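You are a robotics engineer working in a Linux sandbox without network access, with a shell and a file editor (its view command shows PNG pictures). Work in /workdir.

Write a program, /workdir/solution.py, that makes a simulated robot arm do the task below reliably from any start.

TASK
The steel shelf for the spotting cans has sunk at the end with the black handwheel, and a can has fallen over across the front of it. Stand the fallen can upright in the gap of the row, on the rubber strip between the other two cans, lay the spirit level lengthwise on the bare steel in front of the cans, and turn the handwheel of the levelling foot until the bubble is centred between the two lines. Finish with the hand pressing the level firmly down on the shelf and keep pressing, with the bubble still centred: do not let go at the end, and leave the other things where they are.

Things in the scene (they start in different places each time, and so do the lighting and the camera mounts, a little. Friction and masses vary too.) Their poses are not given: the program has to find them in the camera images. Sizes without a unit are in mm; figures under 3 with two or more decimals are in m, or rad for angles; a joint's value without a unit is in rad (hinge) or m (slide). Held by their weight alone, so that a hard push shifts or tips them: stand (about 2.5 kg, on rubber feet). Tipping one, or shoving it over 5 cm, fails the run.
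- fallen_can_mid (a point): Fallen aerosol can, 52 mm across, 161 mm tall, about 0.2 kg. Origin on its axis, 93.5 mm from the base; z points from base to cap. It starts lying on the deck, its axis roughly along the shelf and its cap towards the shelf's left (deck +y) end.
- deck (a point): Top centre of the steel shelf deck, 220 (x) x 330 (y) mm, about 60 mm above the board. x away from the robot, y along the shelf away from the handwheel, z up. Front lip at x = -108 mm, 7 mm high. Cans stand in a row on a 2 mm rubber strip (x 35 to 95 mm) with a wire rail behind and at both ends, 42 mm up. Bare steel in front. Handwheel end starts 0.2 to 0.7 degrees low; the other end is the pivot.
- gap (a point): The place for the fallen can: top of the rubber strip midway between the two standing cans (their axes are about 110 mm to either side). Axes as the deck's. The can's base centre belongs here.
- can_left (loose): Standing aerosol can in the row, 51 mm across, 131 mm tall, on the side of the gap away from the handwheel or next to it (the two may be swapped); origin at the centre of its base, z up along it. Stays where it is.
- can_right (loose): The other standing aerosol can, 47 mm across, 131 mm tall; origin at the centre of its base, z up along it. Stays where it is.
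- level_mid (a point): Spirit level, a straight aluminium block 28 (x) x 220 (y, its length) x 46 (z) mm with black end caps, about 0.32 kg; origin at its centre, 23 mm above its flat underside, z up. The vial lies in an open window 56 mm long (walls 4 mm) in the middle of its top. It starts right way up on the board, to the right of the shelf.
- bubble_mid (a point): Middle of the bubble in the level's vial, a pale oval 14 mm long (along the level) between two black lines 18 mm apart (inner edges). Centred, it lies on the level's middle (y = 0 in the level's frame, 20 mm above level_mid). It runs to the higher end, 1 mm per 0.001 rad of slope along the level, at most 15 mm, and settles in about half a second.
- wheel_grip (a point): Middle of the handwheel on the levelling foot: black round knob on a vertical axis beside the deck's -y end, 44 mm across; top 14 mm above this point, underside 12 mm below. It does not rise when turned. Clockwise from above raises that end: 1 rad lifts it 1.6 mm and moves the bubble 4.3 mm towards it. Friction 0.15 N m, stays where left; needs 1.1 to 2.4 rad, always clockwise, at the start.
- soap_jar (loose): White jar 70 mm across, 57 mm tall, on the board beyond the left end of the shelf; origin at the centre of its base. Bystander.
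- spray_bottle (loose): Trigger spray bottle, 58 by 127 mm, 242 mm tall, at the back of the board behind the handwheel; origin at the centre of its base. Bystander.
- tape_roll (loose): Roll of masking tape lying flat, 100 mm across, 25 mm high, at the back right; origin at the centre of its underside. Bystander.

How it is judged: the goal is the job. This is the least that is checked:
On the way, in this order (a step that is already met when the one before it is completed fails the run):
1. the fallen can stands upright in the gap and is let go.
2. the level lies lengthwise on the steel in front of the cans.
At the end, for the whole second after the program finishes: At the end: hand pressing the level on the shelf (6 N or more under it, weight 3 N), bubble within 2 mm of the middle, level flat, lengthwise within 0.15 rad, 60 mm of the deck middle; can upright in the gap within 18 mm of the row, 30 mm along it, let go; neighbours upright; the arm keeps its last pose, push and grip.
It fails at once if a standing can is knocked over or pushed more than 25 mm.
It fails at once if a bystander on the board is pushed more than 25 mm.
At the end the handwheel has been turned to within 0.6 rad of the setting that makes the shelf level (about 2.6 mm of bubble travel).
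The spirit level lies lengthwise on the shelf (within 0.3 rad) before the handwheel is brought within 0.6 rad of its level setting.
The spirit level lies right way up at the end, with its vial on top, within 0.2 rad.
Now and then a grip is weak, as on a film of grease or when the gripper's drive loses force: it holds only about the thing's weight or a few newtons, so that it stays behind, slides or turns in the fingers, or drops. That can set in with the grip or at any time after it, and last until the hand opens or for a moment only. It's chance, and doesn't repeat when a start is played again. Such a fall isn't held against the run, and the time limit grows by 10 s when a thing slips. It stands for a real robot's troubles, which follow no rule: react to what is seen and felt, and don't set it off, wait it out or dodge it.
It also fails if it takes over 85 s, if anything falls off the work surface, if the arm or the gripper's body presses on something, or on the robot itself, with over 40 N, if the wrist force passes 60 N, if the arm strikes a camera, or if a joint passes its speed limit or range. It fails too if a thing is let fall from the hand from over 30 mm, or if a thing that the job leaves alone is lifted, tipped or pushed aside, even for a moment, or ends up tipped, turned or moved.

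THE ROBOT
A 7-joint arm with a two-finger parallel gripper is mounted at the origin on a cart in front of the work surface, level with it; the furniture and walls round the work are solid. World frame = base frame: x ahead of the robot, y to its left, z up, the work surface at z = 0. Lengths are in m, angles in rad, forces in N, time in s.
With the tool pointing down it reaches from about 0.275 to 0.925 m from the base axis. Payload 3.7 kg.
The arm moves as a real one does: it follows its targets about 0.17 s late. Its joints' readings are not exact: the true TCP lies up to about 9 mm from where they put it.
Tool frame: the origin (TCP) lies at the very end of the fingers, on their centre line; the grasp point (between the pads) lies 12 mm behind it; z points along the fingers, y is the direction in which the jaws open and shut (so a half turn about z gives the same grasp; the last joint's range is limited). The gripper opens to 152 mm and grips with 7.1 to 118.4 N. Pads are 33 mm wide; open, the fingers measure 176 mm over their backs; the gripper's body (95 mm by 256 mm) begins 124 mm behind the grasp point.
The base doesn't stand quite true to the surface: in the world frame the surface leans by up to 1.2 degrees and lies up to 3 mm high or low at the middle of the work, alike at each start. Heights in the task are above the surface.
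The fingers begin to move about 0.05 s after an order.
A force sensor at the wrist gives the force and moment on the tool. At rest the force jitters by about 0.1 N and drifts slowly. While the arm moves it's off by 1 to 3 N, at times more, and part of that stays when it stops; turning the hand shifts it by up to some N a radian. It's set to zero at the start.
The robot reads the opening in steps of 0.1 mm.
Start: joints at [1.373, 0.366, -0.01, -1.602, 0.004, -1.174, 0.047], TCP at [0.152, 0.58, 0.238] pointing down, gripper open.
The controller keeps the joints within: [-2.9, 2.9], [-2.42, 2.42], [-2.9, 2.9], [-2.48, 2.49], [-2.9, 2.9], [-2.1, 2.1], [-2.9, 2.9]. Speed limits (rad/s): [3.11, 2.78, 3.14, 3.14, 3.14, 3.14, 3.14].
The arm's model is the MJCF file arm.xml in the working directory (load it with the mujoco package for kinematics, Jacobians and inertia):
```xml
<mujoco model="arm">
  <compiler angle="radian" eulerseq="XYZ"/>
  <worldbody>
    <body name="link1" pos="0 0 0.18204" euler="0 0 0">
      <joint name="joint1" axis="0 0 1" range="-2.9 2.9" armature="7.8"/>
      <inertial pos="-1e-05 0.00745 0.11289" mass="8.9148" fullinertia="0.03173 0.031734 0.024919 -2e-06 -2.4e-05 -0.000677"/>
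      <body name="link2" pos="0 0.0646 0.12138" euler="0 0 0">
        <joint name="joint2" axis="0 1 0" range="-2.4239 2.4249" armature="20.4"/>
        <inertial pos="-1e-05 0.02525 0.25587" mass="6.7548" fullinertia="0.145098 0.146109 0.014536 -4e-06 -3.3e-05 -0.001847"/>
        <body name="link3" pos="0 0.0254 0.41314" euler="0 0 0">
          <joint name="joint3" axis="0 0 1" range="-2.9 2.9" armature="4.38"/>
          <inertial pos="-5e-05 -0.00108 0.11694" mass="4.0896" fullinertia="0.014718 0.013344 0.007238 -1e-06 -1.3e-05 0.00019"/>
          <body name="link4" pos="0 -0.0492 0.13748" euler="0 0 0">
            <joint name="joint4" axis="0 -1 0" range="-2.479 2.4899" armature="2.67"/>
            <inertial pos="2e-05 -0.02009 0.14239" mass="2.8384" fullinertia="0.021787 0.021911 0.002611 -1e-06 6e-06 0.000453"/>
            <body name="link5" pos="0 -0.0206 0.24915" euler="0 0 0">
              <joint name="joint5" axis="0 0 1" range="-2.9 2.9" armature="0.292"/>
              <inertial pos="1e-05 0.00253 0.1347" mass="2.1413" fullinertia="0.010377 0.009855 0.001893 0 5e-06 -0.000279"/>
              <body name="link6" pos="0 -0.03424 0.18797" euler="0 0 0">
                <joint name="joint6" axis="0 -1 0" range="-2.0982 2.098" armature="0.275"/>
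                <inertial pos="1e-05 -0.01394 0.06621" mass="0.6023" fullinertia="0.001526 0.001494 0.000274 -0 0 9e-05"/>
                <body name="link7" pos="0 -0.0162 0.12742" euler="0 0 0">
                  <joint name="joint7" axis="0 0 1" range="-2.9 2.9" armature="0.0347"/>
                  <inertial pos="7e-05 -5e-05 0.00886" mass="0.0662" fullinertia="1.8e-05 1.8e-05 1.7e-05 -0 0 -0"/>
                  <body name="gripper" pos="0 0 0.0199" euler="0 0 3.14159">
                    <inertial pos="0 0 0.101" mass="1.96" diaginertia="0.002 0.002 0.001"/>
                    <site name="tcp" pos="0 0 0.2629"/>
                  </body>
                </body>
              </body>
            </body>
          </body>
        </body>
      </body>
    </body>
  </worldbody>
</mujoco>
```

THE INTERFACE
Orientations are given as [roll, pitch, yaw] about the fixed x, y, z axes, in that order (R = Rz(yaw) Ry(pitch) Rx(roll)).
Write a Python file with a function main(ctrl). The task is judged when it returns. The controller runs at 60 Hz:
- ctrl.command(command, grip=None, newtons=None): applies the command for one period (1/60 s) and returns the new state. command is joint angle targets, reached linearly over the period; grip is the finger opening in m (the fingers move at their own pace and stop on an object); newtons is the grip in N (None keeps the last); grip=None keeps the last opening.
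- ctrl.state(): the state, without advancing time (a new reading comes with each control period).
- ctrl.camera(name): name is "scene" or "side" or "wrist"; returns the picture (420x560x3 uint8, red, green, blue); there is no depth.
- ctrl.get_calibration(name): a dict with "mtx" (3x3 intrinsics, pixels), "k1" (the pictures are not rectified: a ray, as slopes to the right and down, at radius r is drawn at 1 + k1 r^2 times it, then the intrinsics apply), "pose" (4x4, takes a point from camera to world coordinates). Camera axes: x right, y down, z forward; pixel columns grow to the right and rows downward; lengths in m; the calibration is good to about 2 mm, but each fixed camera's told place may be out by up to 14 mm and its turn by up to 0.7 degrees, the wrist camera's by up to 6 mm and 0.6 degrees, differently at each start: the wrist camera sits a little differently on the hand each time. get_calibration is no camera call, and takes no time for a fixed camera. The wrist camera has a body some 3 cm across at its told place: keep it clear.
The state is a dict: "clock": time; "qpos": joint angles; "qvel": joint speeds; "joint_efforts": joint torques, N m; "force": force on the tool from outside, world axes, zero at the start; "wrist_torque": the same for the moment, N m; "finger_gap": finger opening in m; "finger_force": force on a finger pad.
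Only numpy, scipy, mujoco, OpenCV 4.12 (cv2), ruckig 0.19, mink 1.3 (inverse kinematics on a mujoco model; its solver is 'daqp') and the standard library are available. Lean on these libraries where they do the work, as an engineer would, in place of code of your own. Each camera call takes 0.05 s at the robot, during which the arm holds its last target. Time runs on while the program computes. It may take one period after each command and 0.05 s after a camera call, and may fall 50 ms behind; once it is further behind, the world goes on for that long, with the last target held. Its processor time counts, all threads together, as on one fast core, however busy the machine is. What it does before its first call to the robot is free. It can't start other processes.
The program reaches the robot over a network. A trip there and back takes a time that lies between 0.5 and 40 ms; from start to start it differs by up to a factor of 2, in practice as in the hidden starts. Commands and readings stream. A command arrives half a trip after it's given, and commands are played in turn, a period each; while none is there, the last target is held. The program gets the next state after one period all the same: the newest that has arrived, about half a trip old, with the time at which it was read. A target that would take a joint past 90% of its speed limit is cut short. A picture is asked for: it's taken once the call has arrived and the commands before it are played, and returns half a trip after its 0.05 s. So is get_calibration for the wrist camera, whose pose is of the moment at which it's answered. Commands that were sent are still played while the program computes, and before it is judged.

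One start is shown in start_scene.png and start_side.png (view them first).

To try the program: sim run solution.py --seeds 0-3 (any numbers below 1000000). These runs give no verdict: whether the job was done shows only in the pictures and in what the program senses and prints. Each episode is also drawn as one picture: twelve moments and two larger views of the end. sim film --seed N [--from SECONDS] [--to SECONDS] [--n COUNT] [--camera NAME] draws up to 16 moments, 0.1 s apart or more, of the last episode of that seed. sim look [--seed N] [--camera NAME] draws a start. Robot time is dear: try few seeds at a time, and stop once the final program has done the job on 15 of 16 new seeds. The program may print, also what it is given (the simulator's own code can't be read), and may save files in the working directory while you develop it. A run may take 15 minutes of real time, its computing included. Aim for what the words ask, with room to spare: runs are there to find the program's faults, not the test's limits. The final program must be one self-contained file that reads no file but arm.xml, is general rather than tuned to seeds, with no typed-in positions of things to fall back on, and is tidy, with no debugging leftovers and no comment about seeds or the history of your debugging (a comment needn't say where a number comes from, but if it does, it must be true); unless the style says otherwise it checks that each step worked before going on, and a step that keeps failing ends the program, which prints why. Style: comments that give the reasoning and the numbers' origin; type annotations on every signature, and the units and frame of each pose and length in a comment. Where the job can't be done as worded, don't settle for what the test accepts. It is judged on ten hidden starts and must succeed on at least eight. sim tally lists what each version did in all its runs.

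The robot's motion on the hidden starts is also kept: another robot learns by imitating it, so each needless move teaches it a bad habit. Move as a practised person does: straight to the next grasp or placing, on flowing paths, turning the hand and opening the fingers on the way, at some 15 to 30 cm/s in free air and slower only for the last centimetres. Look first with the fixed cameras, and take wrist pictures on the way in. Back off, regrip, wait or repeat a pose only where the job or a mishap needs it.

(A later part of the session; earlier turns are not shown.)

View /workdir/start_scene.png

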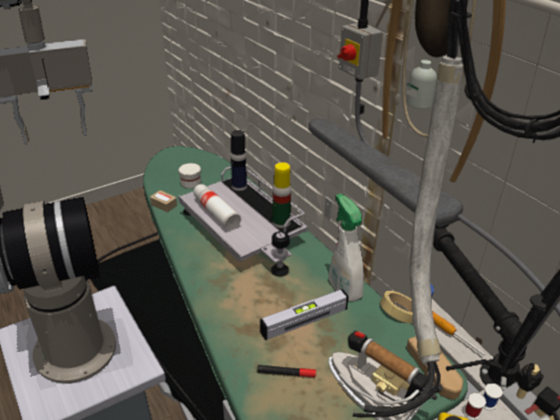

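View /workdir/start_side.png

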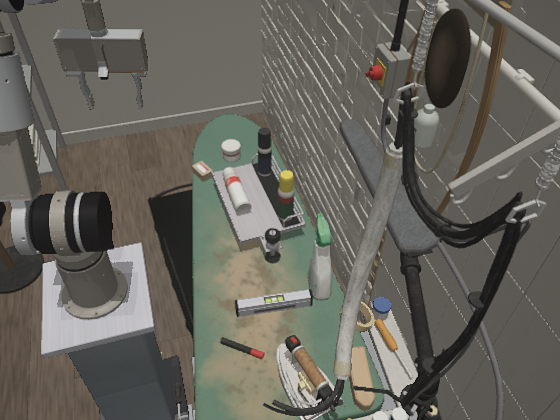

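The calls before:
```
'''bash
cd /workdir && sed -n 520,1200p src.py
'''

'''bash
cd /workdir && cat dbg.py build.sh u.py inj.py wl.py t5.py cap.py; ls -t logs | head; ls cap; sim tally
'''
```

```text
            and not is_lime(vial_colours(view, level, np.array([-0.07, -0.05, 0.05, 0.07]))).any())


def read_bubble(view: View, level: Array) -> float:
    """Place of the bubble along the level's y axis (m from its middle)."""
    # Measured from the vial itself, so that an error in the level's height does not enter by parallax.
    level, _ = fit_outline([view], vial_outline, free_about(level, (0, 1)), (0.001, 0.001))
    ys = np.arange(-0.0235, 0.02351, 0.00025)
    colours = vial_colours(view, level, ys)
    # The liquid has little blue and the bubble much; the ratio to green does not care about shadows.
    pale = colours[:, 2] / (colours[:, 1] + 1)
    low, high = np.percentile(pale, (25, 88))
    if high - low < 0.15:
        raise StepFailed("the bubble cannot be seen")
    pale = np.clip(2 * (pale - low) / (high - low) - 0.5, 0, 1)
    middle = ys[np.argmax(np.convolve(pale, np.ones(56), "same"))]   # 56 samples are the bubble's 14 mm
    # The bubble's ends are found from both sides, so that a black line across it does not matter.
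    inside = ys[(pale > 0.5) & (np.abs(ys - middle) < 0.0082)]
    return float(inside[0] + inside[-1]) / 2


# ---------------------------------------------------------------- room for the hand
class Clearance:
    """Distance between the hand and the shelf with its standing cans."""
    STEEL_ALLOWANCE = 0.005   # m; the hand may come this much closer to the shelf than to a can

    def __init__(self, row: Sequence[Array]) -> None:
        """`row`: base centres of the standing cans (deck frame, m)."""
        def post(at: Array, radius: float, heights: Array) -> Array:
            circle = np.linspace(0, 2 * np.pi, 20, endpoint=False)
            return np.vstack([ring(radius, height, circle)[:, :3] for height in heights]) + at * [1, 1, 0]

        cans = [post(can, 0.0255, np.linspace(0.02, 0.133, 10)) for can in row]
        cans += [post(can, 0.021, np.linspace(0.145, STRIP_TOP + ROW_CAN_HEIGHT, 4)) for can in row]
        rail = [(0.033, -0.16, 0.047), (0.1, -0.16, 0.047), (0.1, 0.16, 0.047), (0.033, 0.16, 0.047)]
        steel = [np.linspace(a, b, 30) for a, b in zip(rail, rail[1:])]
        steel += [np.linspace((x, -DECK_HALF_Y, LIP_HEIGHT), (x, DECK_HALF_Y, LIP_HEIGHT), 40) for x in (-0.11, -0.106)]
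        steel += [post(KNOB_TOP, KNOB_RADIUS, np.linspace(0, KNOB_TOP[2], 4))]
        self.points = np.vstack(cans + steel)   # deck frame, m
        self.allowance = self.STEEL_ALLOWANCE * (np.arange(len(self.points)) >= sum(map(len, cans)))

    def __call__(self, tool: Array, opening: float) -> float:
        """Least distance (m, negative for an overlap) at a tool pose in the deck frame and an opening (m)."""
        # The hand is symmetric in y, so one finger serves for both.
        boxes = np.vstack([BODY_BOXES, finger_boxes(opening)])
        points = apply(inv(tool), self.points)
        points[:, 1] = np.abs(points[:, 1])
        low, high = boxes[:, None, 0::2], boxes[:, None, 1::2]
        beyond = np.maximum(low - points, points - high)
        apart = np.linalg.norm(np.maximum(beyond, 0), axis=-1) + np.minimum(beyond.max(-1), 0)
        tips = corners(boxes).reshape(-1, 3)
        tips = apply(tool, np.vstack([tips, tips * [1, -1, 1]]))
        over_deck = (np.abs(tips[:, :2]) < (DECK_HALF_X, DECK_HALF_Y)).all(1)
        heights = tips[:, 2] + DECK_HEIGHT * ~over_deck
        return float(min((apart + self.allowance).min(), heights.min() + self.STEEL_ALLOWANCE))


# ---------------------------------------------------------------- the arm
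PERIOD = 1 / 60        # s
FREE_SPEED = 0.26      # m/s
NEAR_SPEED = 0.14      # m/s, for the last centimetres
JOINT_SPEED = 1.4      # rad/s, half the slowest joint's limit
BUMP_FORCE = 32.0      # N; well over the sensor's errors and under the 40 N allowed
MODEL = mujoco.MjModel.from_xml_path("arm.xml")
RANGES = mink.ConfigurationLimit(MODEL, min_distance_from_limits=0.03)


@dataclass(frozen=True)
class Stance:
    """A way of holding the arm: the elbow's swivel, and the joints from which the solver starts (rad)."""
    swivel: float
    joints: tuple[float, ...]


# A chain hangs from the ceiling to 0.79 m above the surface, 0.2 m to the left of the base (seen with
# the wrist camera), just where an upright elbow would pass.  So the elbow is kept out to the left.
UNDER_CHAIN = Stance(1.2, (1.0, 1.0, -1.6, -1.65, 1.0, -1.6, -1.2))
# Further to the right less swivel will do, which leaves the last joint more of its range.
PAST_CHAIN = Stance(0.95, (0.5, 0.8, -1.4, -1.65, 0.75, -1.45, -1.0))
# With the hand nearly level the elbow sinks beside the cart, so that the wrist never comes straight.
HAND_LEVEL = Stance(2.05, (1.55, 2.15, -1.75, -2.0, 1.6, -0.6, 0.4))


class ElbowTask(mink.Task):
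    """Holds the elbow at an angle (rad, from upright towards the left) about the line from shoulder to wrist."""

    def __init__(self, target: float) -> None:
        super().__init__(cost=np.array([0.05]))
        self.target = target

    @staticmethod
    def swivel(data: mujoco.MjData) -> tuple[float, Array]:
        """The angle (rad), and its gradient (rad/m) with respect to the elbow's place in the world."""
        shoulder = data.body("link2").xpos[2] * Z
        elbow, axis = data.body("link4").xpos - shoulder, unit(data.body("link6").xpos - shoulder)
        left, up = unit(np.array([-axis[1], axis[0], 0])), unit(Z - axis[2] * axis)
        a, b = elbow @ left, elbow @ up
        return float(np.arctan2(a, b)), (b * left - a * up) / (a * a + b * b)

    def compute_error(self, configuration: mink.Configuration) -> Array:
        return np.array([self.swivel(configuration.data)[0] - self.target])

    def compute_jacobian(self, configuration: mink.Configuration) -> Array:
        jacobian = np.zeros((3, MODEL.nv))
        mujoco.mj_jacBody(MODEL, configuration.data, jacobian, None, MODEL.body("link4").id)
        return (self.swivel(configuration.data)[1] @ jacobian)[None]


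def solve_joints(tool: Array, swivel: float, seed: Array) -> Array | None:
    """Joint angles (rad) near `seed` for a tool pose and an elbow swivel (rad); None if out of reach."""
    configuration = mink.Configuration(MODEL, seed)
    hand = mink.FrameTask("tcp", "site", position_cost=1.0, orientation_cost=0.4, lm_damping=0.3)
    hand.set_target(mink.SE3.from_matrix(tool))
    tasks = [hand, ElbowTask(swivel)]
    for _ in range(40):
        step = mink.solve_ik(configuration, tasks, 1.0, "daqp", damping=1e-6, limits=[RANGES])
        configuration.integrate_inplace(step / max(1.0, np.abs(step).max() / 0.4), 1.0)
        if np.abs(step).max() < 1e-3:
            break
    error = np.abs(hand.compute_error(configuration))
    return configuration.q if error[:3].max() < 0.003 and error[3:].max() < 0.02 else None


def elbow_can_fold(tool: Array) -> bool:
    """Whether the wrist is far enough from the shoulder at a tool pose.

    By arm.xml the wrist is 0.410 m behind the TCP, the shoulder 0.303 m up, and the two are 0.34 m
    apart at the elbow's limit.
    """
    return bool(np.linalg.norm(backed(tool, 0.410)[:3, 3] - 0.303 * Z) > 0.37)


class Arm:
    """Streams smooth motions.

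    In a move the fingertips follow a straight line while the joints go evenly from one posture to
    the next, which keeps the wrist calm in large turns.  The line is fed into a 0.3 s moving
    average that rounds corners, starts and stops, and a move returns as soon as it is fed in, so
    that successive moves flow together.
    """
    WINDOW = np.hanning(20)[1:-1] / np.hanning(20).sum()

    def __init__(self, ctrl: Any) -> None:
        self.ctrl = ctrl
        self.state = ctrl.state()
        self.scratch = mink.Configuration(MODEL)
        self.sent = mink.Configuration(MODEL, np.array(self.state["qpos"]))
        self.hand_task = mink.FrameTask("tcp", "site", position_cost=3.0, orientation_cost=0.3)
        self.posture_task = mink.PostureTask(MODEL, cost=0.05)
        self.limits = [RANGES, mink.VelocityLimit(MODEL, {MODEL.joint(i).name: 2.2 for i in range(MODEL.nv)})]
        # What is being fed in: the fingertips' place (world, m) and the posture (rad).
        self.position, self.posture = self.tool()[:3, 3], self.sent.q
        self.queue = deque([np.append(self.position, self.posture)] * len(self.WINDOW), maxlen=len(self.WINDOW))
        self.stance = UNDER_CHAIN
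        self.grip, self.newtons = float(self.state["finger_gap"]), 40.0   # m, N
        self.holding: float | None = None   # width (m) of the thing being carried
        self.forces = deque([self.state["force"]], maxlen=3)

    def forward(self, joints: Array) -> Array:
        """Tool pose for joint angles (rad)."""
        self.scratch.update(np.asarray(joints))
        return self.scratch.get_transform_frame_to_world("tcp", "site").as_matrix()

    def tool(self) -> Array:
        """Tool pose by the joints' readings."""
        return self.forward(self.state["qpos"])

    def goal(self) -> Array:
        """Tool pose at which the motion fed in so far ends."""
        goal = self.forward(self.posture)
        goal[:3, 3] = self.position
        return goal

    def force(self) -> Array:
        """Force on the tool (N, world axes), averaged over three readings."""
        return np.mean(self.forces, axis=0)

    def aim_at(self, position: Array) -> None:
        """Drop what is left of the motion and aim the fingertips here (world, m) at once."""
        self.position = position
        self.queue.extend([np.append(position, self.posture)] * len(self.WINDOW))

    def step(self) -> None:
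        """One control period.  Raises Mishap if the hand runs into something or loses its load."""
        self.queue.append(np.append(self.position, self.posture))
        position, posture = np.split(self.WINDOW @ np.array(self.queue), [3])
        target = self.forward(posture)
        target[:3, 3] = position
        self.hand_task.set_target(mink.SE3.from_matrix(target))
        self.posture_task.set_target(posture)
        velocity = mink.solve_ik(self.sent, [self.hand_task, self.posture_task], PERIOD, "daqp", limits=self.limits)
        self.sent.integrate_inplace(velocity, PERIOD)
        self.state = self.ctrl.command(self.sent.q, grip=self.grip, newtons=self.newtons)
        before = np.linalg.norm(self.force())
        self.forces.append(self.state["force"])
        if before <= BUMP_FORCE < np.linalg.norm(self.force()):
            self.posture = np.array(self.state["qpos"])
            self.aim_at(self.tool()[:3, 3])
            raise Mishap("the hand ran into something")
        if self.holding and self.state["finger_gap"] < self.holding - 0.010:
            self.holding = None
            raise Mishap("it slid out of the fingers")

    def joints_for(self, tool: Array, stance: Stance | None = None) -> Array:
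        """Posture (rad) for a tool pose: in a new `stance`, or else the nearest to the present one."""
        seed = self.posture if stance is None else np.array(stance.joints)
        self.stance = stance or self.stance
        # If the last joint runs out of range, the pose may be had from its other end.
        for last in (seed[6], -2.0 * np.sign(seed[6])):
            joints = solve_joints(tool, self.stance.swivel, np.append(seed[:6], last))
            if joints is not None:
                return joints
        raise StepFailed("a pose is out of the arm's reach")

    def move(self, tool: Array, speed: float = FREE_SPEED, grip: float | None = None,
             stance: Stance | None = None, via: tuple[Array, float] | None = None) -> None:
        """Go to a tool pose at `speed` (m/s), changing the opening to `grip` (m) on the way.

        `via` is a point to pass (world, m) and the share of the change of posture done by then.
        """
        posture = self.joints_for(tool, stance)
        if via:
            self.glide(via[0], self.posture + via[1] * (posture - self.posture), speed)
        self.glide(tool[:3, 3], posture, speed, grip)

    def glide(self, position: Array, posture: Array, speed: float = FREE_SPEED, grip: float | None = None) -> None:
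        """Feed in the line to a fingertip place (world, m), a posture (rad) and an opening (m)."""
        seconds = max(np.linalg.norm(position - self.position) / speed, np.abs(posture - self.posture).max() / JOINT_SPEED)
        start = np.concatenate([self.position, self.posture, [self.grip]])
        end = np.concatenate([position, posture, [self.grip if grip is None else grip]])
        for row in np.linspace(start, end, 1 + max(1, round(seconds / PERIOD)))[1:]:
            self.position, self.posture, self.grip = row[:3], row[3:10], float(row[10])
            self.step()

    def wait(self, seconds: float) -> None:
        for _ in range(round(seconds / PERIOD)):
            self.step()

    def arrive(self, tolerance: float) -> None:
        """Let the motion run out, until the fingertips are within `tolerance` (m) of their goal."""
        self.wait(len(self.WINDOW) * PERIOD)
        for _ in range(45):
            if np.linalg.norm(self.tool()[:3, 3] - self.position) < tolerance:
                return
            self.step()
        if np.linalg.norm(self.tool()[:3, 3] - self.position) > tolerance + 0.005:
            raise Mishap("the arm does not reach its goal")

    def close_on(self, width: float, newtons: float) -> None:
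        """Grip a thing `width` (m) wide with `newtons`; raises Mishap if the grip does not take."""
        self.grip, self.newtons = width - 0.018, newtons
        gaps = deque([1.0], maxlen=4)
        for _ in range(45):
            self.step()
            gaps.append(self.state["finger_gap"])
            if np.ptp(gaps) < 0.0003 and self.state["finger_force"] > 0.6 * newtons:
                break
        DBG("closed", self.state["finger_gap"], self.state["finger_force"], self.force())
        if abs(self.state["finger_gap"] - width) > 0.005 or self.state["finger_force"] < 0.4 * newtons:
            raise Mishap("the grip did not take")

    def release(self, opening: float, seconds: float) -> None:
        """Open to `opening` (m) over `seconds`, so that the thing settles gently."""
        self.holding = None
        for grip in np.linspace(max(self.grip, self.state["finger_gap"]), opening, round(seconds / PERIOD)):
            self.grip = float(grip)
            self.step()

    def lower(self, depth: float, speed: float = 0.012) -> float | None:
        """Go down by at most `depth` (m) until something resists; returns the upward force (N) read
        before the contact, or None if there was none.

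        The arm is stiff (some 15 N/mm, measured against the deck) and late, hence the low `speed` (m/s).
        """
        free = deque([self.force()[2]], maxlen=20)
        for _ in range(round(depth / speed / PERIOD) + len(self.WINDOW)):
            self.position = self.position - speed * PERIOD * Z
            self.step()
            if self.force()[2] - np.median(free) > 3.0:
                DBG("touch after", _ * speed * PERIOD, self.tool()[2, 3])
< truncated lines 281-403 >
...view, seen):
            guesses = [pose(rotvec=turn * Y) @ pose((x, 0, z)) @ held for turn in np.arange(-0.8, 0.81, 0.2)
                       for x in np.arange(-0.04, 0.041, 0.01) for z in (0, 0.01, 0.02)]
            guesses = [guess for guess in guesses if plausible(view, guess)]
            seen, support = best_fit([view], outline, guesses, in_jaws, (0.005, 0.005, 0.1))
            DBG("held again", (inv(held) @ seen)[:3, 3], tilt(inv(held) @ seen), support)
            if support < SUPPORT:
                raise Mishap("it has shifted too far in the fingers")
        return seen

    def persist(self, name: str, attempt: Callable[[], None], recover: Callable[[], bool]) -> None:
        """Do a step.  After a mishap, `recover` takes stock and says whether the step is done anyway."""
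        for count in range(ATTEMPTS):
            try:
                if not (count and recover()):
                    attempt()
                self.report(f"{name}: done")
                return
            except Mishap as mishap:
                self.report(f"{name}: {mishap}")
        raise StepFailed(f"{name} failed {ATTEMPTS} times")

    def let_go(self, opening: float) -> None:
        """After a mishap, set down whatever is still in the fingers, open to `opening` (m) and draw back."""
        arm = self.arm
        if arm.holding:
            hand = self.hand()
            if hand[0, 3] > LEVEL_PLACE[0] and abs(hand[1, 3]) < DECK_HALF_Y:
                self.go(shifted(hand, (LEVEL_PLACE[0] - hand[0, 3]) * X), NEAR_SPEED)
            arm.holding = None
            arm.lower(self.hand()[2, 3] + DECK_HEIGHT - 0.015, 0.025)
        arm.release(opening, 0.3)
        self.go(backed(self.hand(), 0.055), NEAR_SPEED)

    # ------------------------------------------------------------ the can
    def can_place(self, held: Array) -> Array:
        """Tool pose (deck frame) that stands the can in the gap; `held` is the can in the tool frame.

        The hand is nearly level then.  Straight from the front the wrist would be too close to the
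        shoulder, so it comes from the left, by the least angle that the elbow allows.
        """
        tool = inv(held)
        tool = pose(rotvec=-np.arctan2(tool[1, 2], tool[0, 2]) * Z) @ tool
        for heading in np.arange(0.1, 0.9, 0.03):
            place = pose(self.gap + CAN_MID * Z, -heading * Z) @ tool
            if elbow_can_fold(self.deck @ backed(place, CAN_RUN_IN)):
                break
        return place

    def plan_can_grasp(self) -> Array:
        """The first grasp (tool pose in the can's frame), by preference, with room at both ends of the carry.

        Just above the middle is best: a can that turns in the fingers then hangs base down.  A lean
        raises the wrist at the gap, but brings the gripper's body towards the left can at the pick.
        """
        if tilt(self.can) < 0.5:
            options = [(0.02, 0.6, -roll) for roll in np.arange(0.2, 1.5, 0.15)]
            options = [o for o in options if elbow_can_fold(self.deck @ backed(self.can @ can_grasp(*o), 0.1))]
        else:
            options = [(along, lean, roll) for along in np.arange(0.005, -0.04, -0.0075)
                       for lean in (0.26, 0.17, 0.09, 0.0) for roll in (0, -0.08, 0.08, -0.16, 0.16)]
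            options.sort(key=lambda o: abs(o[0] - 0.005) / 0.01 + (0.26 - o[1]) / 0.09 + abs(o[2]) / 0.07)
        best_room, best = -np.inf, np.eye(4)
        for option in options:
            grasp = can_grasp(*option)
            room = self.clearance(self.can @ grasp, CAN_OPENING)
            if room > best_room:
                room = min(room, self.clearance(self.can_place(inv(grasp)), CAN_RELEASE))
            if room > best_room:
                best_room, best = room, grasp
            if room >= ROOM:
                break
        DBG("plan", np.array(option), best_room)
        if best_room < 0.002:
            raise StepFailed("there is no room for the hand at the can")
        return best

    def pick_can(self) -> Array:
        """Grip the can; returns its pose in the tool frame."""
        arm = self.arm
        grasp = self.can @ self.plan_can_grasp()
        if tilt(self.can) < 0.5:
            self.go(backed(grasp, 0.09), grip=0.09, stance=HAND_LEVEL)
            axes, spread = (0, 1, 2), (0.006, 0.006, 0.004)
        else:
            # From 0.17 m back the whole deck is in the picture.  The elbow swings out early, before
            # it can get to the chain.
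            hover = backed(grasp, 0.17)
            self.go(hover, grip=0.13, stance=UNDER_CHAIN, via=(0.7 * self.hand()[:3, 3] + 0.3 * hover[:3, 3], 0.6))
            axes, spread = (1, 2, 3), (0.004, 0.005, 0.04)
        arm.arrive(0.004)
        view = self.look()
        if not self.deck_measured:
            better = fit_deck(view, np.eye(4), (0.012, 0.012, 0.004, 0.012, 0.012, 0.02))
            self.deck, view, self.deck_measured = self.deck @ better, view.within(better), True
            DBG("deck world", self.deck[:3, 3], Rotation.from_matrix(self.deck[:3, :3]).as_rotvec())
        self.can, support = fit_outline([view], can_outline, free_about(self.can, axes), spread)
        DBG("can", self.can[:3, 3], support)
        if support < 0.35 or not looks_like_can(view, self.can):
            raise Mishap("the can is not where it was seen")
        grasp = self.plan_can_grasp()
        self.go(backed(self.can @ grasp, 0.05), grip=CAN_OPENING)
        self.go(self.can @ grasp, NEAR_SPEED)
        arm.arrive(0.003)
        arm.close_on(2 * CAN_RADIUS, 50)
        arm.holding = 2 * CAN_RADIUS
        return inv(grasp)

    def swing_can_up(self, held: Array) -> None:
        """Turn the can (`held`, tool frame) upright on the way to the gap, its base always just clear of
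        the deck, so that it has no way to fall."""
        arm = self.arm
        half = np.array([CAN_RADIUS, CAN_RADIUS, CAN_MID])
        self.go(shifted(self.hand(), (0.022 - lowest_point(self.hand() @ held, half)) * Z), NEAR_SPEED)
        end = shifted(backed(self.can_place(held), CAN_RUN_IN), CAN_HOVER * Z)
        first, last = arm.posture, arm.joints_for(self.deck @ end, HAND_LEVEL)
        start = self.hand()[:3, 3]
        for share in np.linspace(0, 1, 7)[1:]:
            posture = first + share * (last - first)
            tool = inv(self.deck) @ arm.forward(posture)
            tool[:3, 3] = start + share ** 2 * (end[:3, 3] - start)
            tool[2, 3] += 0.024 - 0.006 * share - lowest_point(tool @ held, half)
            for _ in range(8):
                if self.clearance(tool, 2 * CAN_RADIUS) > ROOM:
                    break
                tool[0, 3] -= 0.01
            arm.glide(apply(self.deck, tool[:3, 3]), posture)

    def stand_can(self) -> None:
        arm = self.arm
        held = self.pick_can()
        self.swing_can_up(held)
        arm.arrive(0.005)
        view = self.look()

        # The joints' reading errors are different in this posture; the neighbours show by how much.
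        def row_outline(eye: Array) -> Array:
            return np.vstack([row_can_outline(eye - can) + np.append(can, np.zeros(7)) for can in self.row])

        row, support = fit_outline([view], row_outline, free_about(np.eye(4), (0, 1, 2)), (0.005, 0.005, 0.005))
        DBG("row", row[:3, 3], support)
        if support < 0.35:
            raise Mishap("the neighbouring cans are not recognised")

        held = self.see_held(view, held, can_outline, looks_like_can)
        place = self.can_place(held)
        if self.clearance(place, CAN_RELEASE) < 0.003 or not -0.8 < place[2, 2] < 0.1:
            raise Mishap("the can has shifted too far in the fingers")
        self.go(row @ shifted(place, 0.012 * Z), 0.1)
        self.go(row @ shifted(place, TOUCH_FROM * Z), 0.04)
        # Without a felt contact the can has slid up a weak grip, and is down all the same.
        arm.lower(TOUCH_FROM + 0.008)
        arm.release(CAN_RELEASE, 0.15)
        arm.wait(0.12)

        view = self.look().within(row)
        stood = pose(self.gap + CAN_MID * Z)
        self.can, support = fit_outline([view], can_outline, free_about(stood, (0, 1, 2, 3, 4)), (0.005, 0.005, 0.004, 0.02, 0.02))
        DBG("stood", self.can[:3, 3], tilt(self.can), support)
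        if support < 0.35 or not looks_like_can(view, self.can) or not self.can_in_gap():
            raise Mishap("the can does not stand in the gap")
        self.go(backed(self.hand(), 0.055), NEAR_SPEED)

    def can_in_gap(self) -> bool:
        """Upright, and within two thirds of what the task allows across and along the row."""
        off = np.abs(self.can[:2, 3] - self.gap[:2])
        return bool(tilt(self.can) < 0.12 and off[0] < 0.012 and off[1] < 0.02)

    def recover_can(self) -> bool:
        """Let go, rise out of the cameras' way and find the can again; True if it stands in the gap."""
        self.let_go(CAN_OPENING)
        self.go(pose((-0.07, 0, 0.2)) @ hand_down(np.pi / 2), grip=0.13, stance=UNDER_CHAIN, via=self.way_out())
        self.arm.arrive(0.004)
        views = [self.look()] + self.fixed_views()
        for first in range(len(views)):
            ordered = views[first:] + views[:first]
            self.can, support = max(search_lying_can(ordered, np.arange(-np.pi, np.pi, 0.2)),
                                    search_standing_can(ordered), key=lambda fit: fit[1])
            DBG("refound", first, self.can[:3, 3], self.can[:3, 2], support)
            if support > SUPPORT:
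                return self.can_in_gap()
        raise Mishap("the can is not seen lying or standing")

    # ------------------------------------------------------------ the level
    def pick_level(self) -> Array:
        """Grip the level across its middle; returns its pose in the tool frame."""
        arm = self.arm
        # Of its two ends, +y is to be the one that needs the smaller turn to point along the shelf.
        if self.level[0, 1] + self.level[1, 1] < 0:
            self.level = self.level @ pose(rotvec=np.pi * Z)
        # Leaning back by 0.17 rad keeps the camera away from the spray bottle.
        grasp = pose(-0.001 * Z, 0.17 * X) @ hand_down(np.pi / 2)
        # A level that has dropped on to the deck may leave room only for a rolled hand, which tips it.
        for roll in np.linspace(0, LEVEL_ROLL, 4):
            if self.clearance(self.level @ self.rolled(roll) @ grasp, LEVEL_OPENING) > ROOM / 2:
                break
        else:
            raise StepFailed("there is no room for the hand at the level")
        self.go(backed(self.level @ self.rolled(roll) @ grasp, 0.13), grip=0.09, stance=PAST_CHAIN, via=self.way_out())
        arm.arrive(0.004)
        view = self.look()
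        self.level, support = fit_outline([view], level_outline, free_about(self.level, (0, 1, 2, 5)), (0.008, 0.008, 0.004, 0.03))
        DBG("level", self.level[:3, 3], support, roll)
        if support < SUPPORT or not looks_like_level(view, self.level):
            raise Mishap("the level is not where it was seen")
        tool = self.level @ self.rolled(roll) @ grasp
        self.go(backed(tool, 0.045), grip=LEVEL_OPENING)
        self.go(tool, NEAR_SPEED)
        arm.arrive(0.003)
        arm.close_on(2 * LEVEL_HALF[0], 60)
        arm.holding = 2 * LEVEL_HALF[0]
        return inv(grasp)

    @staticmethod
    def rolled(angle: float) -> Array:
        """The level's pose, in its own frame, when tipped by `angle` (rad) on to its -x lower edge."""
        pivot = pose((-LEVEL_HALF[0], 0, -LEVEL_HALF[2]))
        return pivot @ pose(rotvec=-angle * Y) @ inv(pivot)

    def lay_level(self) -> None:
        arm = self.arm
        held = self.pick_level()
        tipped = pose(LEVEL_PLACE) @ self.rolled(LEVEL_ROLL)
        self.go(shifted(self.hand(), 0.03 * Z), 0.18)
        if self.level[2, 3] < 0:
            # Up and away from the spray bottle first; the turn is made just above the handwheel.
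            high = KNOB_TOP[2] + 0.018 + LEVEL_HALF[2]
            self.go(shifted(self.level, (high - self.level[2, 3]) * Z - 0.04 * X) @ inv(held))
            self.go(pose((-0.075, -0.15, high)) @ inv(held))
            self.go(shifted(tipped, (-0.01, -0.015, 0.05)) @ inv(held))
        self.go(shifted(tipped, 0.022 * Z) @ inv(held), 0.18)
        arm.wait(0.3)
        seen = self.see_held(self.look(), held, level_outline, looks_like_level)
        # The picture tells a slip well, but small differences are better known from the pick.
        if tilt(inv(held) @ seen) > 0.045 or np.linalg.norm((seen - held)[:3, 3]) > 0.004:
            held = seen
        if self.clearance(tipped @ inv(held), LEVEL_OPENING) < 0.002:
            raise Mishap("the level has shifted too far in the fingers")
        self.go(shifted(tipped, TOUCH_FROM * Z) @ inv(held), 0.08)
        arm.lower(TOUCH_FROM + 0.008)
        # If the level falls flat it goes on rocking, so the pads let it down: it is flat at an opening
        # of 33 mm if its foot slides, and at 48 mm if it does not.
        arm.release(0.034, 1.0)
        arm.release(LEVEL_OPENING, 0.6)
        self.go(backed(self.hand(), 0.045), NEAR_SPEED)
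        self.level = pose(LEVEL_PLACE)
        self.check_level()

    def check_level(self) -> None:
        """On the way to the handwheel, see that the level lies right, read it, and find the knob."""
        self.go(self.knob @ hand_down(KNOB_YAW) @ pose((0.04, 0, -0.055)), grip=KNOB_OPENING + 0.01, stance=PAST_CHAIN)
        self.arm.arrive(0.003)
        view = self.look()
        self.read_level(view)
        if not self.level_in_place():
            raise Mishap("the level does not lie in its place")
        self.knob, support = fit_outline([view], knob_outline, free_about(self.knob, (0, 1)), (0.004, 0.004))
        DBG("knob", self.knob[:3, 3], support)
        if support < SUPPORT:
            raise StepFailed("the handwheel is not recognised")

    def read_level(self, view: View) -> None:
        """Update the level's pose and its bubble from a view in the deck frame."""
        spread = (0.004, 0.005, 0.002, 0.02)
        level, support = fit_outline([view], level_outline, free_about(self.level, (0, 1, 2, 5)), spread)
        if support < SUPPORT or not looks_like_level(view, level):
            raise Mishap("the level is not seen where it should lie")
        self.level, self.bubble = level, read_bubble(view, level)
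        DBG("on deck", level[:3, 3], level[0, 1], support, "bubble", self.bubble)

    def level_in_place(self) -> bool:
        """Lengthwise on the bare steel, inside the task's 0.15 rad and 60 mm from the middle."""
        x, y, z = self.level[:3, 3]
        return bool(abs(self.level[0, 1]) < 0.08 and np.hypot(x, y) < 0.056 and x < 0 < z)

    def recover_level(self) -> bool:
        """Let go, rise and find the level again; True if it lies in its place."""
        self.let_go(LEVEL_OPENING + 0.01)
        hand = self.hand()
```

```text


import pickle, os, time
np.set_printoptions(precision=4, suppress=True, linewidth=170)
_J = []; _P = []; _L = []
def DBG(*a): print(f"{_J[0].state()['clock']:5.1f}  .", *[round(float(x), 4) if isinstance(x, float) else x for x in a])
_main = main
class _C:
    def __init__(s, c): s.c = c
    def __getattr__(s, n): return getattr(s.c, n)
    def camera(s, n):
        im = s.c.camera(n); _P.append((n, im, s.c.state())); return im
    def command(s, q, **k):
        st = s.c.command(q, **k); _L.append((np.array(q), k, st)); return st
def main(ctrl):
    _J.append(ctrl)
    try: _main(_C(ctrl))
    finally:
        os.makedirs('logs', exist_ok=True); f = f'logs/{time.time():.2f}.pkl'; pickle.dump((_P, _L), open(f, 'wb')); print(f)
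cat src.py dbg.py > dev.py
grep -v 'DBG(' src.py > solution.py
import pickle,glob,cv2,numpy as np
np.set_printoptions(precision=4,suppress=True,linewidth=160)
fs=sorted(glob.glob('cap/*.pkl'))
def load(i): return pickle.load(open(fs[i],'rb'))
def proj(c,P):
    T=c['pose'];p=(np.asarray(P)-T[:3,3])@T[:3,:3];x=p[...,:2]/p[...,2:];x=x*(1+c['k1']*(x**2).sum(-1,keepdims=True))
    return x*c['mtx'][0,0]+c['mtx'][:2,2]
def ray(c,uv):
    d=(np.asarray(uv,float)-c['mtx'][:2,2])/c['mtx'][0,0];x=d.copy()
    for _ in range(10): x=d/(1+c['k1']*(x**2).sum())
    r=c['pose'][:3,:3]@np.r_[x,1];return c['pose'][:3,3],r/np.linalg.norm(r)
def tri(*cu):
    A=np.zeros((3,3));b=np.zeros(3)
    for c,uv in cu:
        o,r=ray(c,uv);M=np.eye(3)-np.outer(r,r);A+=M;b+=M@o
    return np.linalg.solve(A,b)
def ortho(im,c,z,x0=.25,x1=.85,y0=-.5,y1=.6,s=.001):
    X,Y=np.meshgrid(np.arange(x0,x1,s),np.arange(y1,y0,-s));uv=proj(c,np.dstack([X,Y,X*0+z])).astype('f')
    o=cv2.remap(im,uv[...,0],uv[...,1],cv2.INTER_CUBIC)[...,::-1].copy()
    for x in np.arange(np.ceil(x0*10)/10,x1,.1): u=int((x-x0)/s);cv2.line(o,(u,0),(u,9999),(255,255,0),1);cv2.putText(o,f'{x:.1f}',(u,12),0,.5,(0,255,255))
    for y in np.arange(np.ceil(y0*10)/10,y1,.1): u=int((y1-y)/s);cv2.line(o,(0,u),(9999,u),(255,255,0),1);cv2.putText(o,f'{y:.1f}',(0,u),0,.5,(0,255,255))
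    return o
_cmd=_C.command;_S=dict(t0={},done=set())
def command(s,q,**k):
    st=s.c.state();g=k['grip']
    for i,(w,delay,dur) in enumerate(INJ):
        holding=abs(g-(w-.018))<1e-6
        if i in _S['done']: continue
        if holding and i not in _S['t0'] and st['finger_force']>15: _S['t0'][i]=st['clock']
        if i in _S['t0']:
            t=st['clock']-_S['t0'][i]
            if t>delay+dur or not holding: _S['done'].add(i)
            elif t>delay: k['grip']=w+.0012
    return _cmd(s,q,**k)
_C.command=command
import sys,glob,pickle,cv2,numpy as np
f=sys.argv[1] if len(sys.argv)>1 else sorted(glob.glob('logs/*'))[-1]
P,L=pickle.load(open(f,'rb'));ims=[]
for n,im,st in P[3:]:
    im=im[:330,:,::-1].copy();cv2.putText(im,f"{n} {st['clock']:.1f}",(5,20),0,.6,(0,255,255),2);ims.append(im)
ims+=[ims[0]*0]*(-len(ims)%3)
cv2.imwrite('a.png',np.vstack([np.hstack(ims[i:i+3]) for i in range(0,len(ims),3)]))
import pickle,glob,sys
import solution as S
from solution import *
from u import load
np.set_printoptions(precision=2,suppress=True,linewidth=170)
cal=load(0)['wrist'][1];TOLD=np.array([[.0013,-.9776,-.2104,.0755],[1,.0013,.0004,-.0013],[-.0001,-.2104,.9776,-.2422],[0,0,0,1]])
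u_,_,v_=np.linalg.svd(TOLD[:3,:3]);TOLD[:3,:3]=u_@v_
def views(f):
    P,L=pickle.load(open(f,'rb'));V=lambda im,M:View(im.astype('f'),cal['mtx'],cal['k1'],M)
    M=correct_mount(V(P[0][1],TOLD),P[0][2]['finger_gap'])
    return [(replace(V(im,M),hidden=hand_mask(V(im,M),st['finger_gap'])),st) for n,im,st in P[3:] if n=='wrist']
def res(v,T,sl):
    out=[]
    for a,b in sl:
        px,n,br,g=edge_normals(v,lambda e:S.level_outline(e)[a:b],T,[T])
        if len(px)<2: out.append(np.nan);continue
        off=np.arange(-3,3.1,.5);s=edge_strength(v,px,n,br,off).mean(0);k=1+s[1:-1].argmax();out.append(off[k]+.25*(s[k-1]-s[k+1])/(s[k-1]-2*s[k]+s[k+1]))
    return np.array(out)
sl=[(40,60),(68,88),(60,68),(88,96),(0,14),(20,34),(14,20),(34,40)]
if __name__=='__main__':
  ims=[]
  for f in sorted(glob.glob('logs/*'))[1:4]:
    V=views(f);g=pose(-.001*Z,.17*X)@hand_down(np.pi/2)
    for name,v,T,ax,sp in [('hover',V[3][0],inv(backed(g,.13)),(0,1,2,5),(.01,.01,.004,.03)),('hand',V[4][0],inv(g),(0,1,2),(.003,.003,.003)),('press',V[-1][0],inv(pose(.023*Z)@hand_down(0)),(0,1,2,5),(.005,.005,.003,.02))]:
        L,s=fit_outline([v],level_outline,free_about(T,ax),sp);print(name,(inv(T)@L)[:3,3]*1e3,res(v,L,sl))
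        A,B=np.meshgrid(np.arange(-.12,.12,.00015),np.arange(-.02,.02,.00015));w=v.sample(v.project(apply(L,np.dstack([B,A,A*0+.023]))))[...,::-1].astype('u1').copy()
        for y in (-.11,-.105,-.028,-.0243,-.0095,0,.0095,.0243,.028,.105,.11): w[::6,int((y+.12)/.00015)]=(255,0,255)
        for x in (-.014,.014,0): w[int((x+.02)/.00015),::6]=(255,0,255)
        ims.append(w)
  cv2.imwrite('a.png',np.vstack(ims[:6]))
import numpy as np, cv2, pickle, os, time
def main(ctrl):
    d={}
    for n in ("scene","side","wrist"):
        d[n]=(ctrl.camera(n),ctrl.get_calibration(n))
    d['state']=ctrl.state()
    os.makedirs('cap',exist_ok=True)
    k=len(os.listdir('cap'))
    pickle.dump(d,open(f'cap/{time.time():.3f}.pkl','wb'))
    np.set_printoptions(precision=4,suppress=True)
    for n in ("scene","side","wrist"): print(n,d[n][1])
    print(d['state'])
1799224498.73.pkl
1799224483.83.pkl
1799224471.22.pkl
1799224424.93.pkl
1799224421.10.pkl
1799224379.32.pkl
1799224377.08.pkl
1799224376.22.pkl
1799224375.70.pkl
1799224285.76.pkl
1799222399.411.pkl
1799222399.458.pkl
1799222414.536.pkl
1799222415.477.pkl
1799222416.810.pkl
1799222416.870.pkl
1799222420.871.pkl
1799222422.045.pkl
1799222423.491.pkl
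1799222424.948.pkl
1799222426.439.pkl
1799222427.931.pkl
versions 1-5: 16 runs
version 6, ex2.py: 1 runs, on seeds 1; peak wrist force 2 N, highest fall 0 mm, largest shift of a thing to be left alone 1 mm
version 7, ex3.py: 1 runs, on seeds 0; peak wrist force 2 N, highest fall 0 mm, largest shift of a thing to be left alone 0 mm
version 8, ex4.py: 1 runs, on seeds 0; peak wrist force 2 N, highest fall 0 mm, largest shift of a thing to be left alone 0 mm
version 9, ex5.py: 1 runs, on seeds 0; peak wrist force 36 N, highest fall 0 mm, largest shift of a thing to be left alone 0 mm
version 10, dev.py: 1 runs, on seeds 0; peak wrist force 9 N, highest fall 0 mm, largest shift of a thing to be left alone 2 mm
version 11, dev.py: 3 runs, on seeds 1-3; peak wrist force 24 N, highest fall 0 mm, largest shift of a thing to be left alone 3 mm
version 12, ex6.py: 1 runs, on seeds 2; peak wrist force 7 N, highest fall 0 mm, largest shift of a thing to be left alone 0 mm
version 13, ex6.py: 1 runs, on seeds 2; peak wrist force 7 N, highest fall 0 mm, largest shift of a thing to be left alone 0 mm
version 14, dev.py: 6 runs, on seeds 3-8; peak wrist force 23 N, highest fall 0 mm, largest shift of a thing to be left alone 3 mm
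version 15, i1.py: 1 runs, on seeds 11; peak wrist force 0 N, highest fall 0 mm, largest shift of a thing to be left alone 0 mm
version 16, i2.py: 1 runs, on seeds 12; peak wrist force 6 N, highest fall 14 mm, largest shift of a thing to be left alone 0 mm
version 17, i3.py: 1 runs, on seeds 13; peak wrist force 9 N, highest fall 5 mm, largest shift of a thing to be left alone 0 mm
The program as it stands hasn't run.
```

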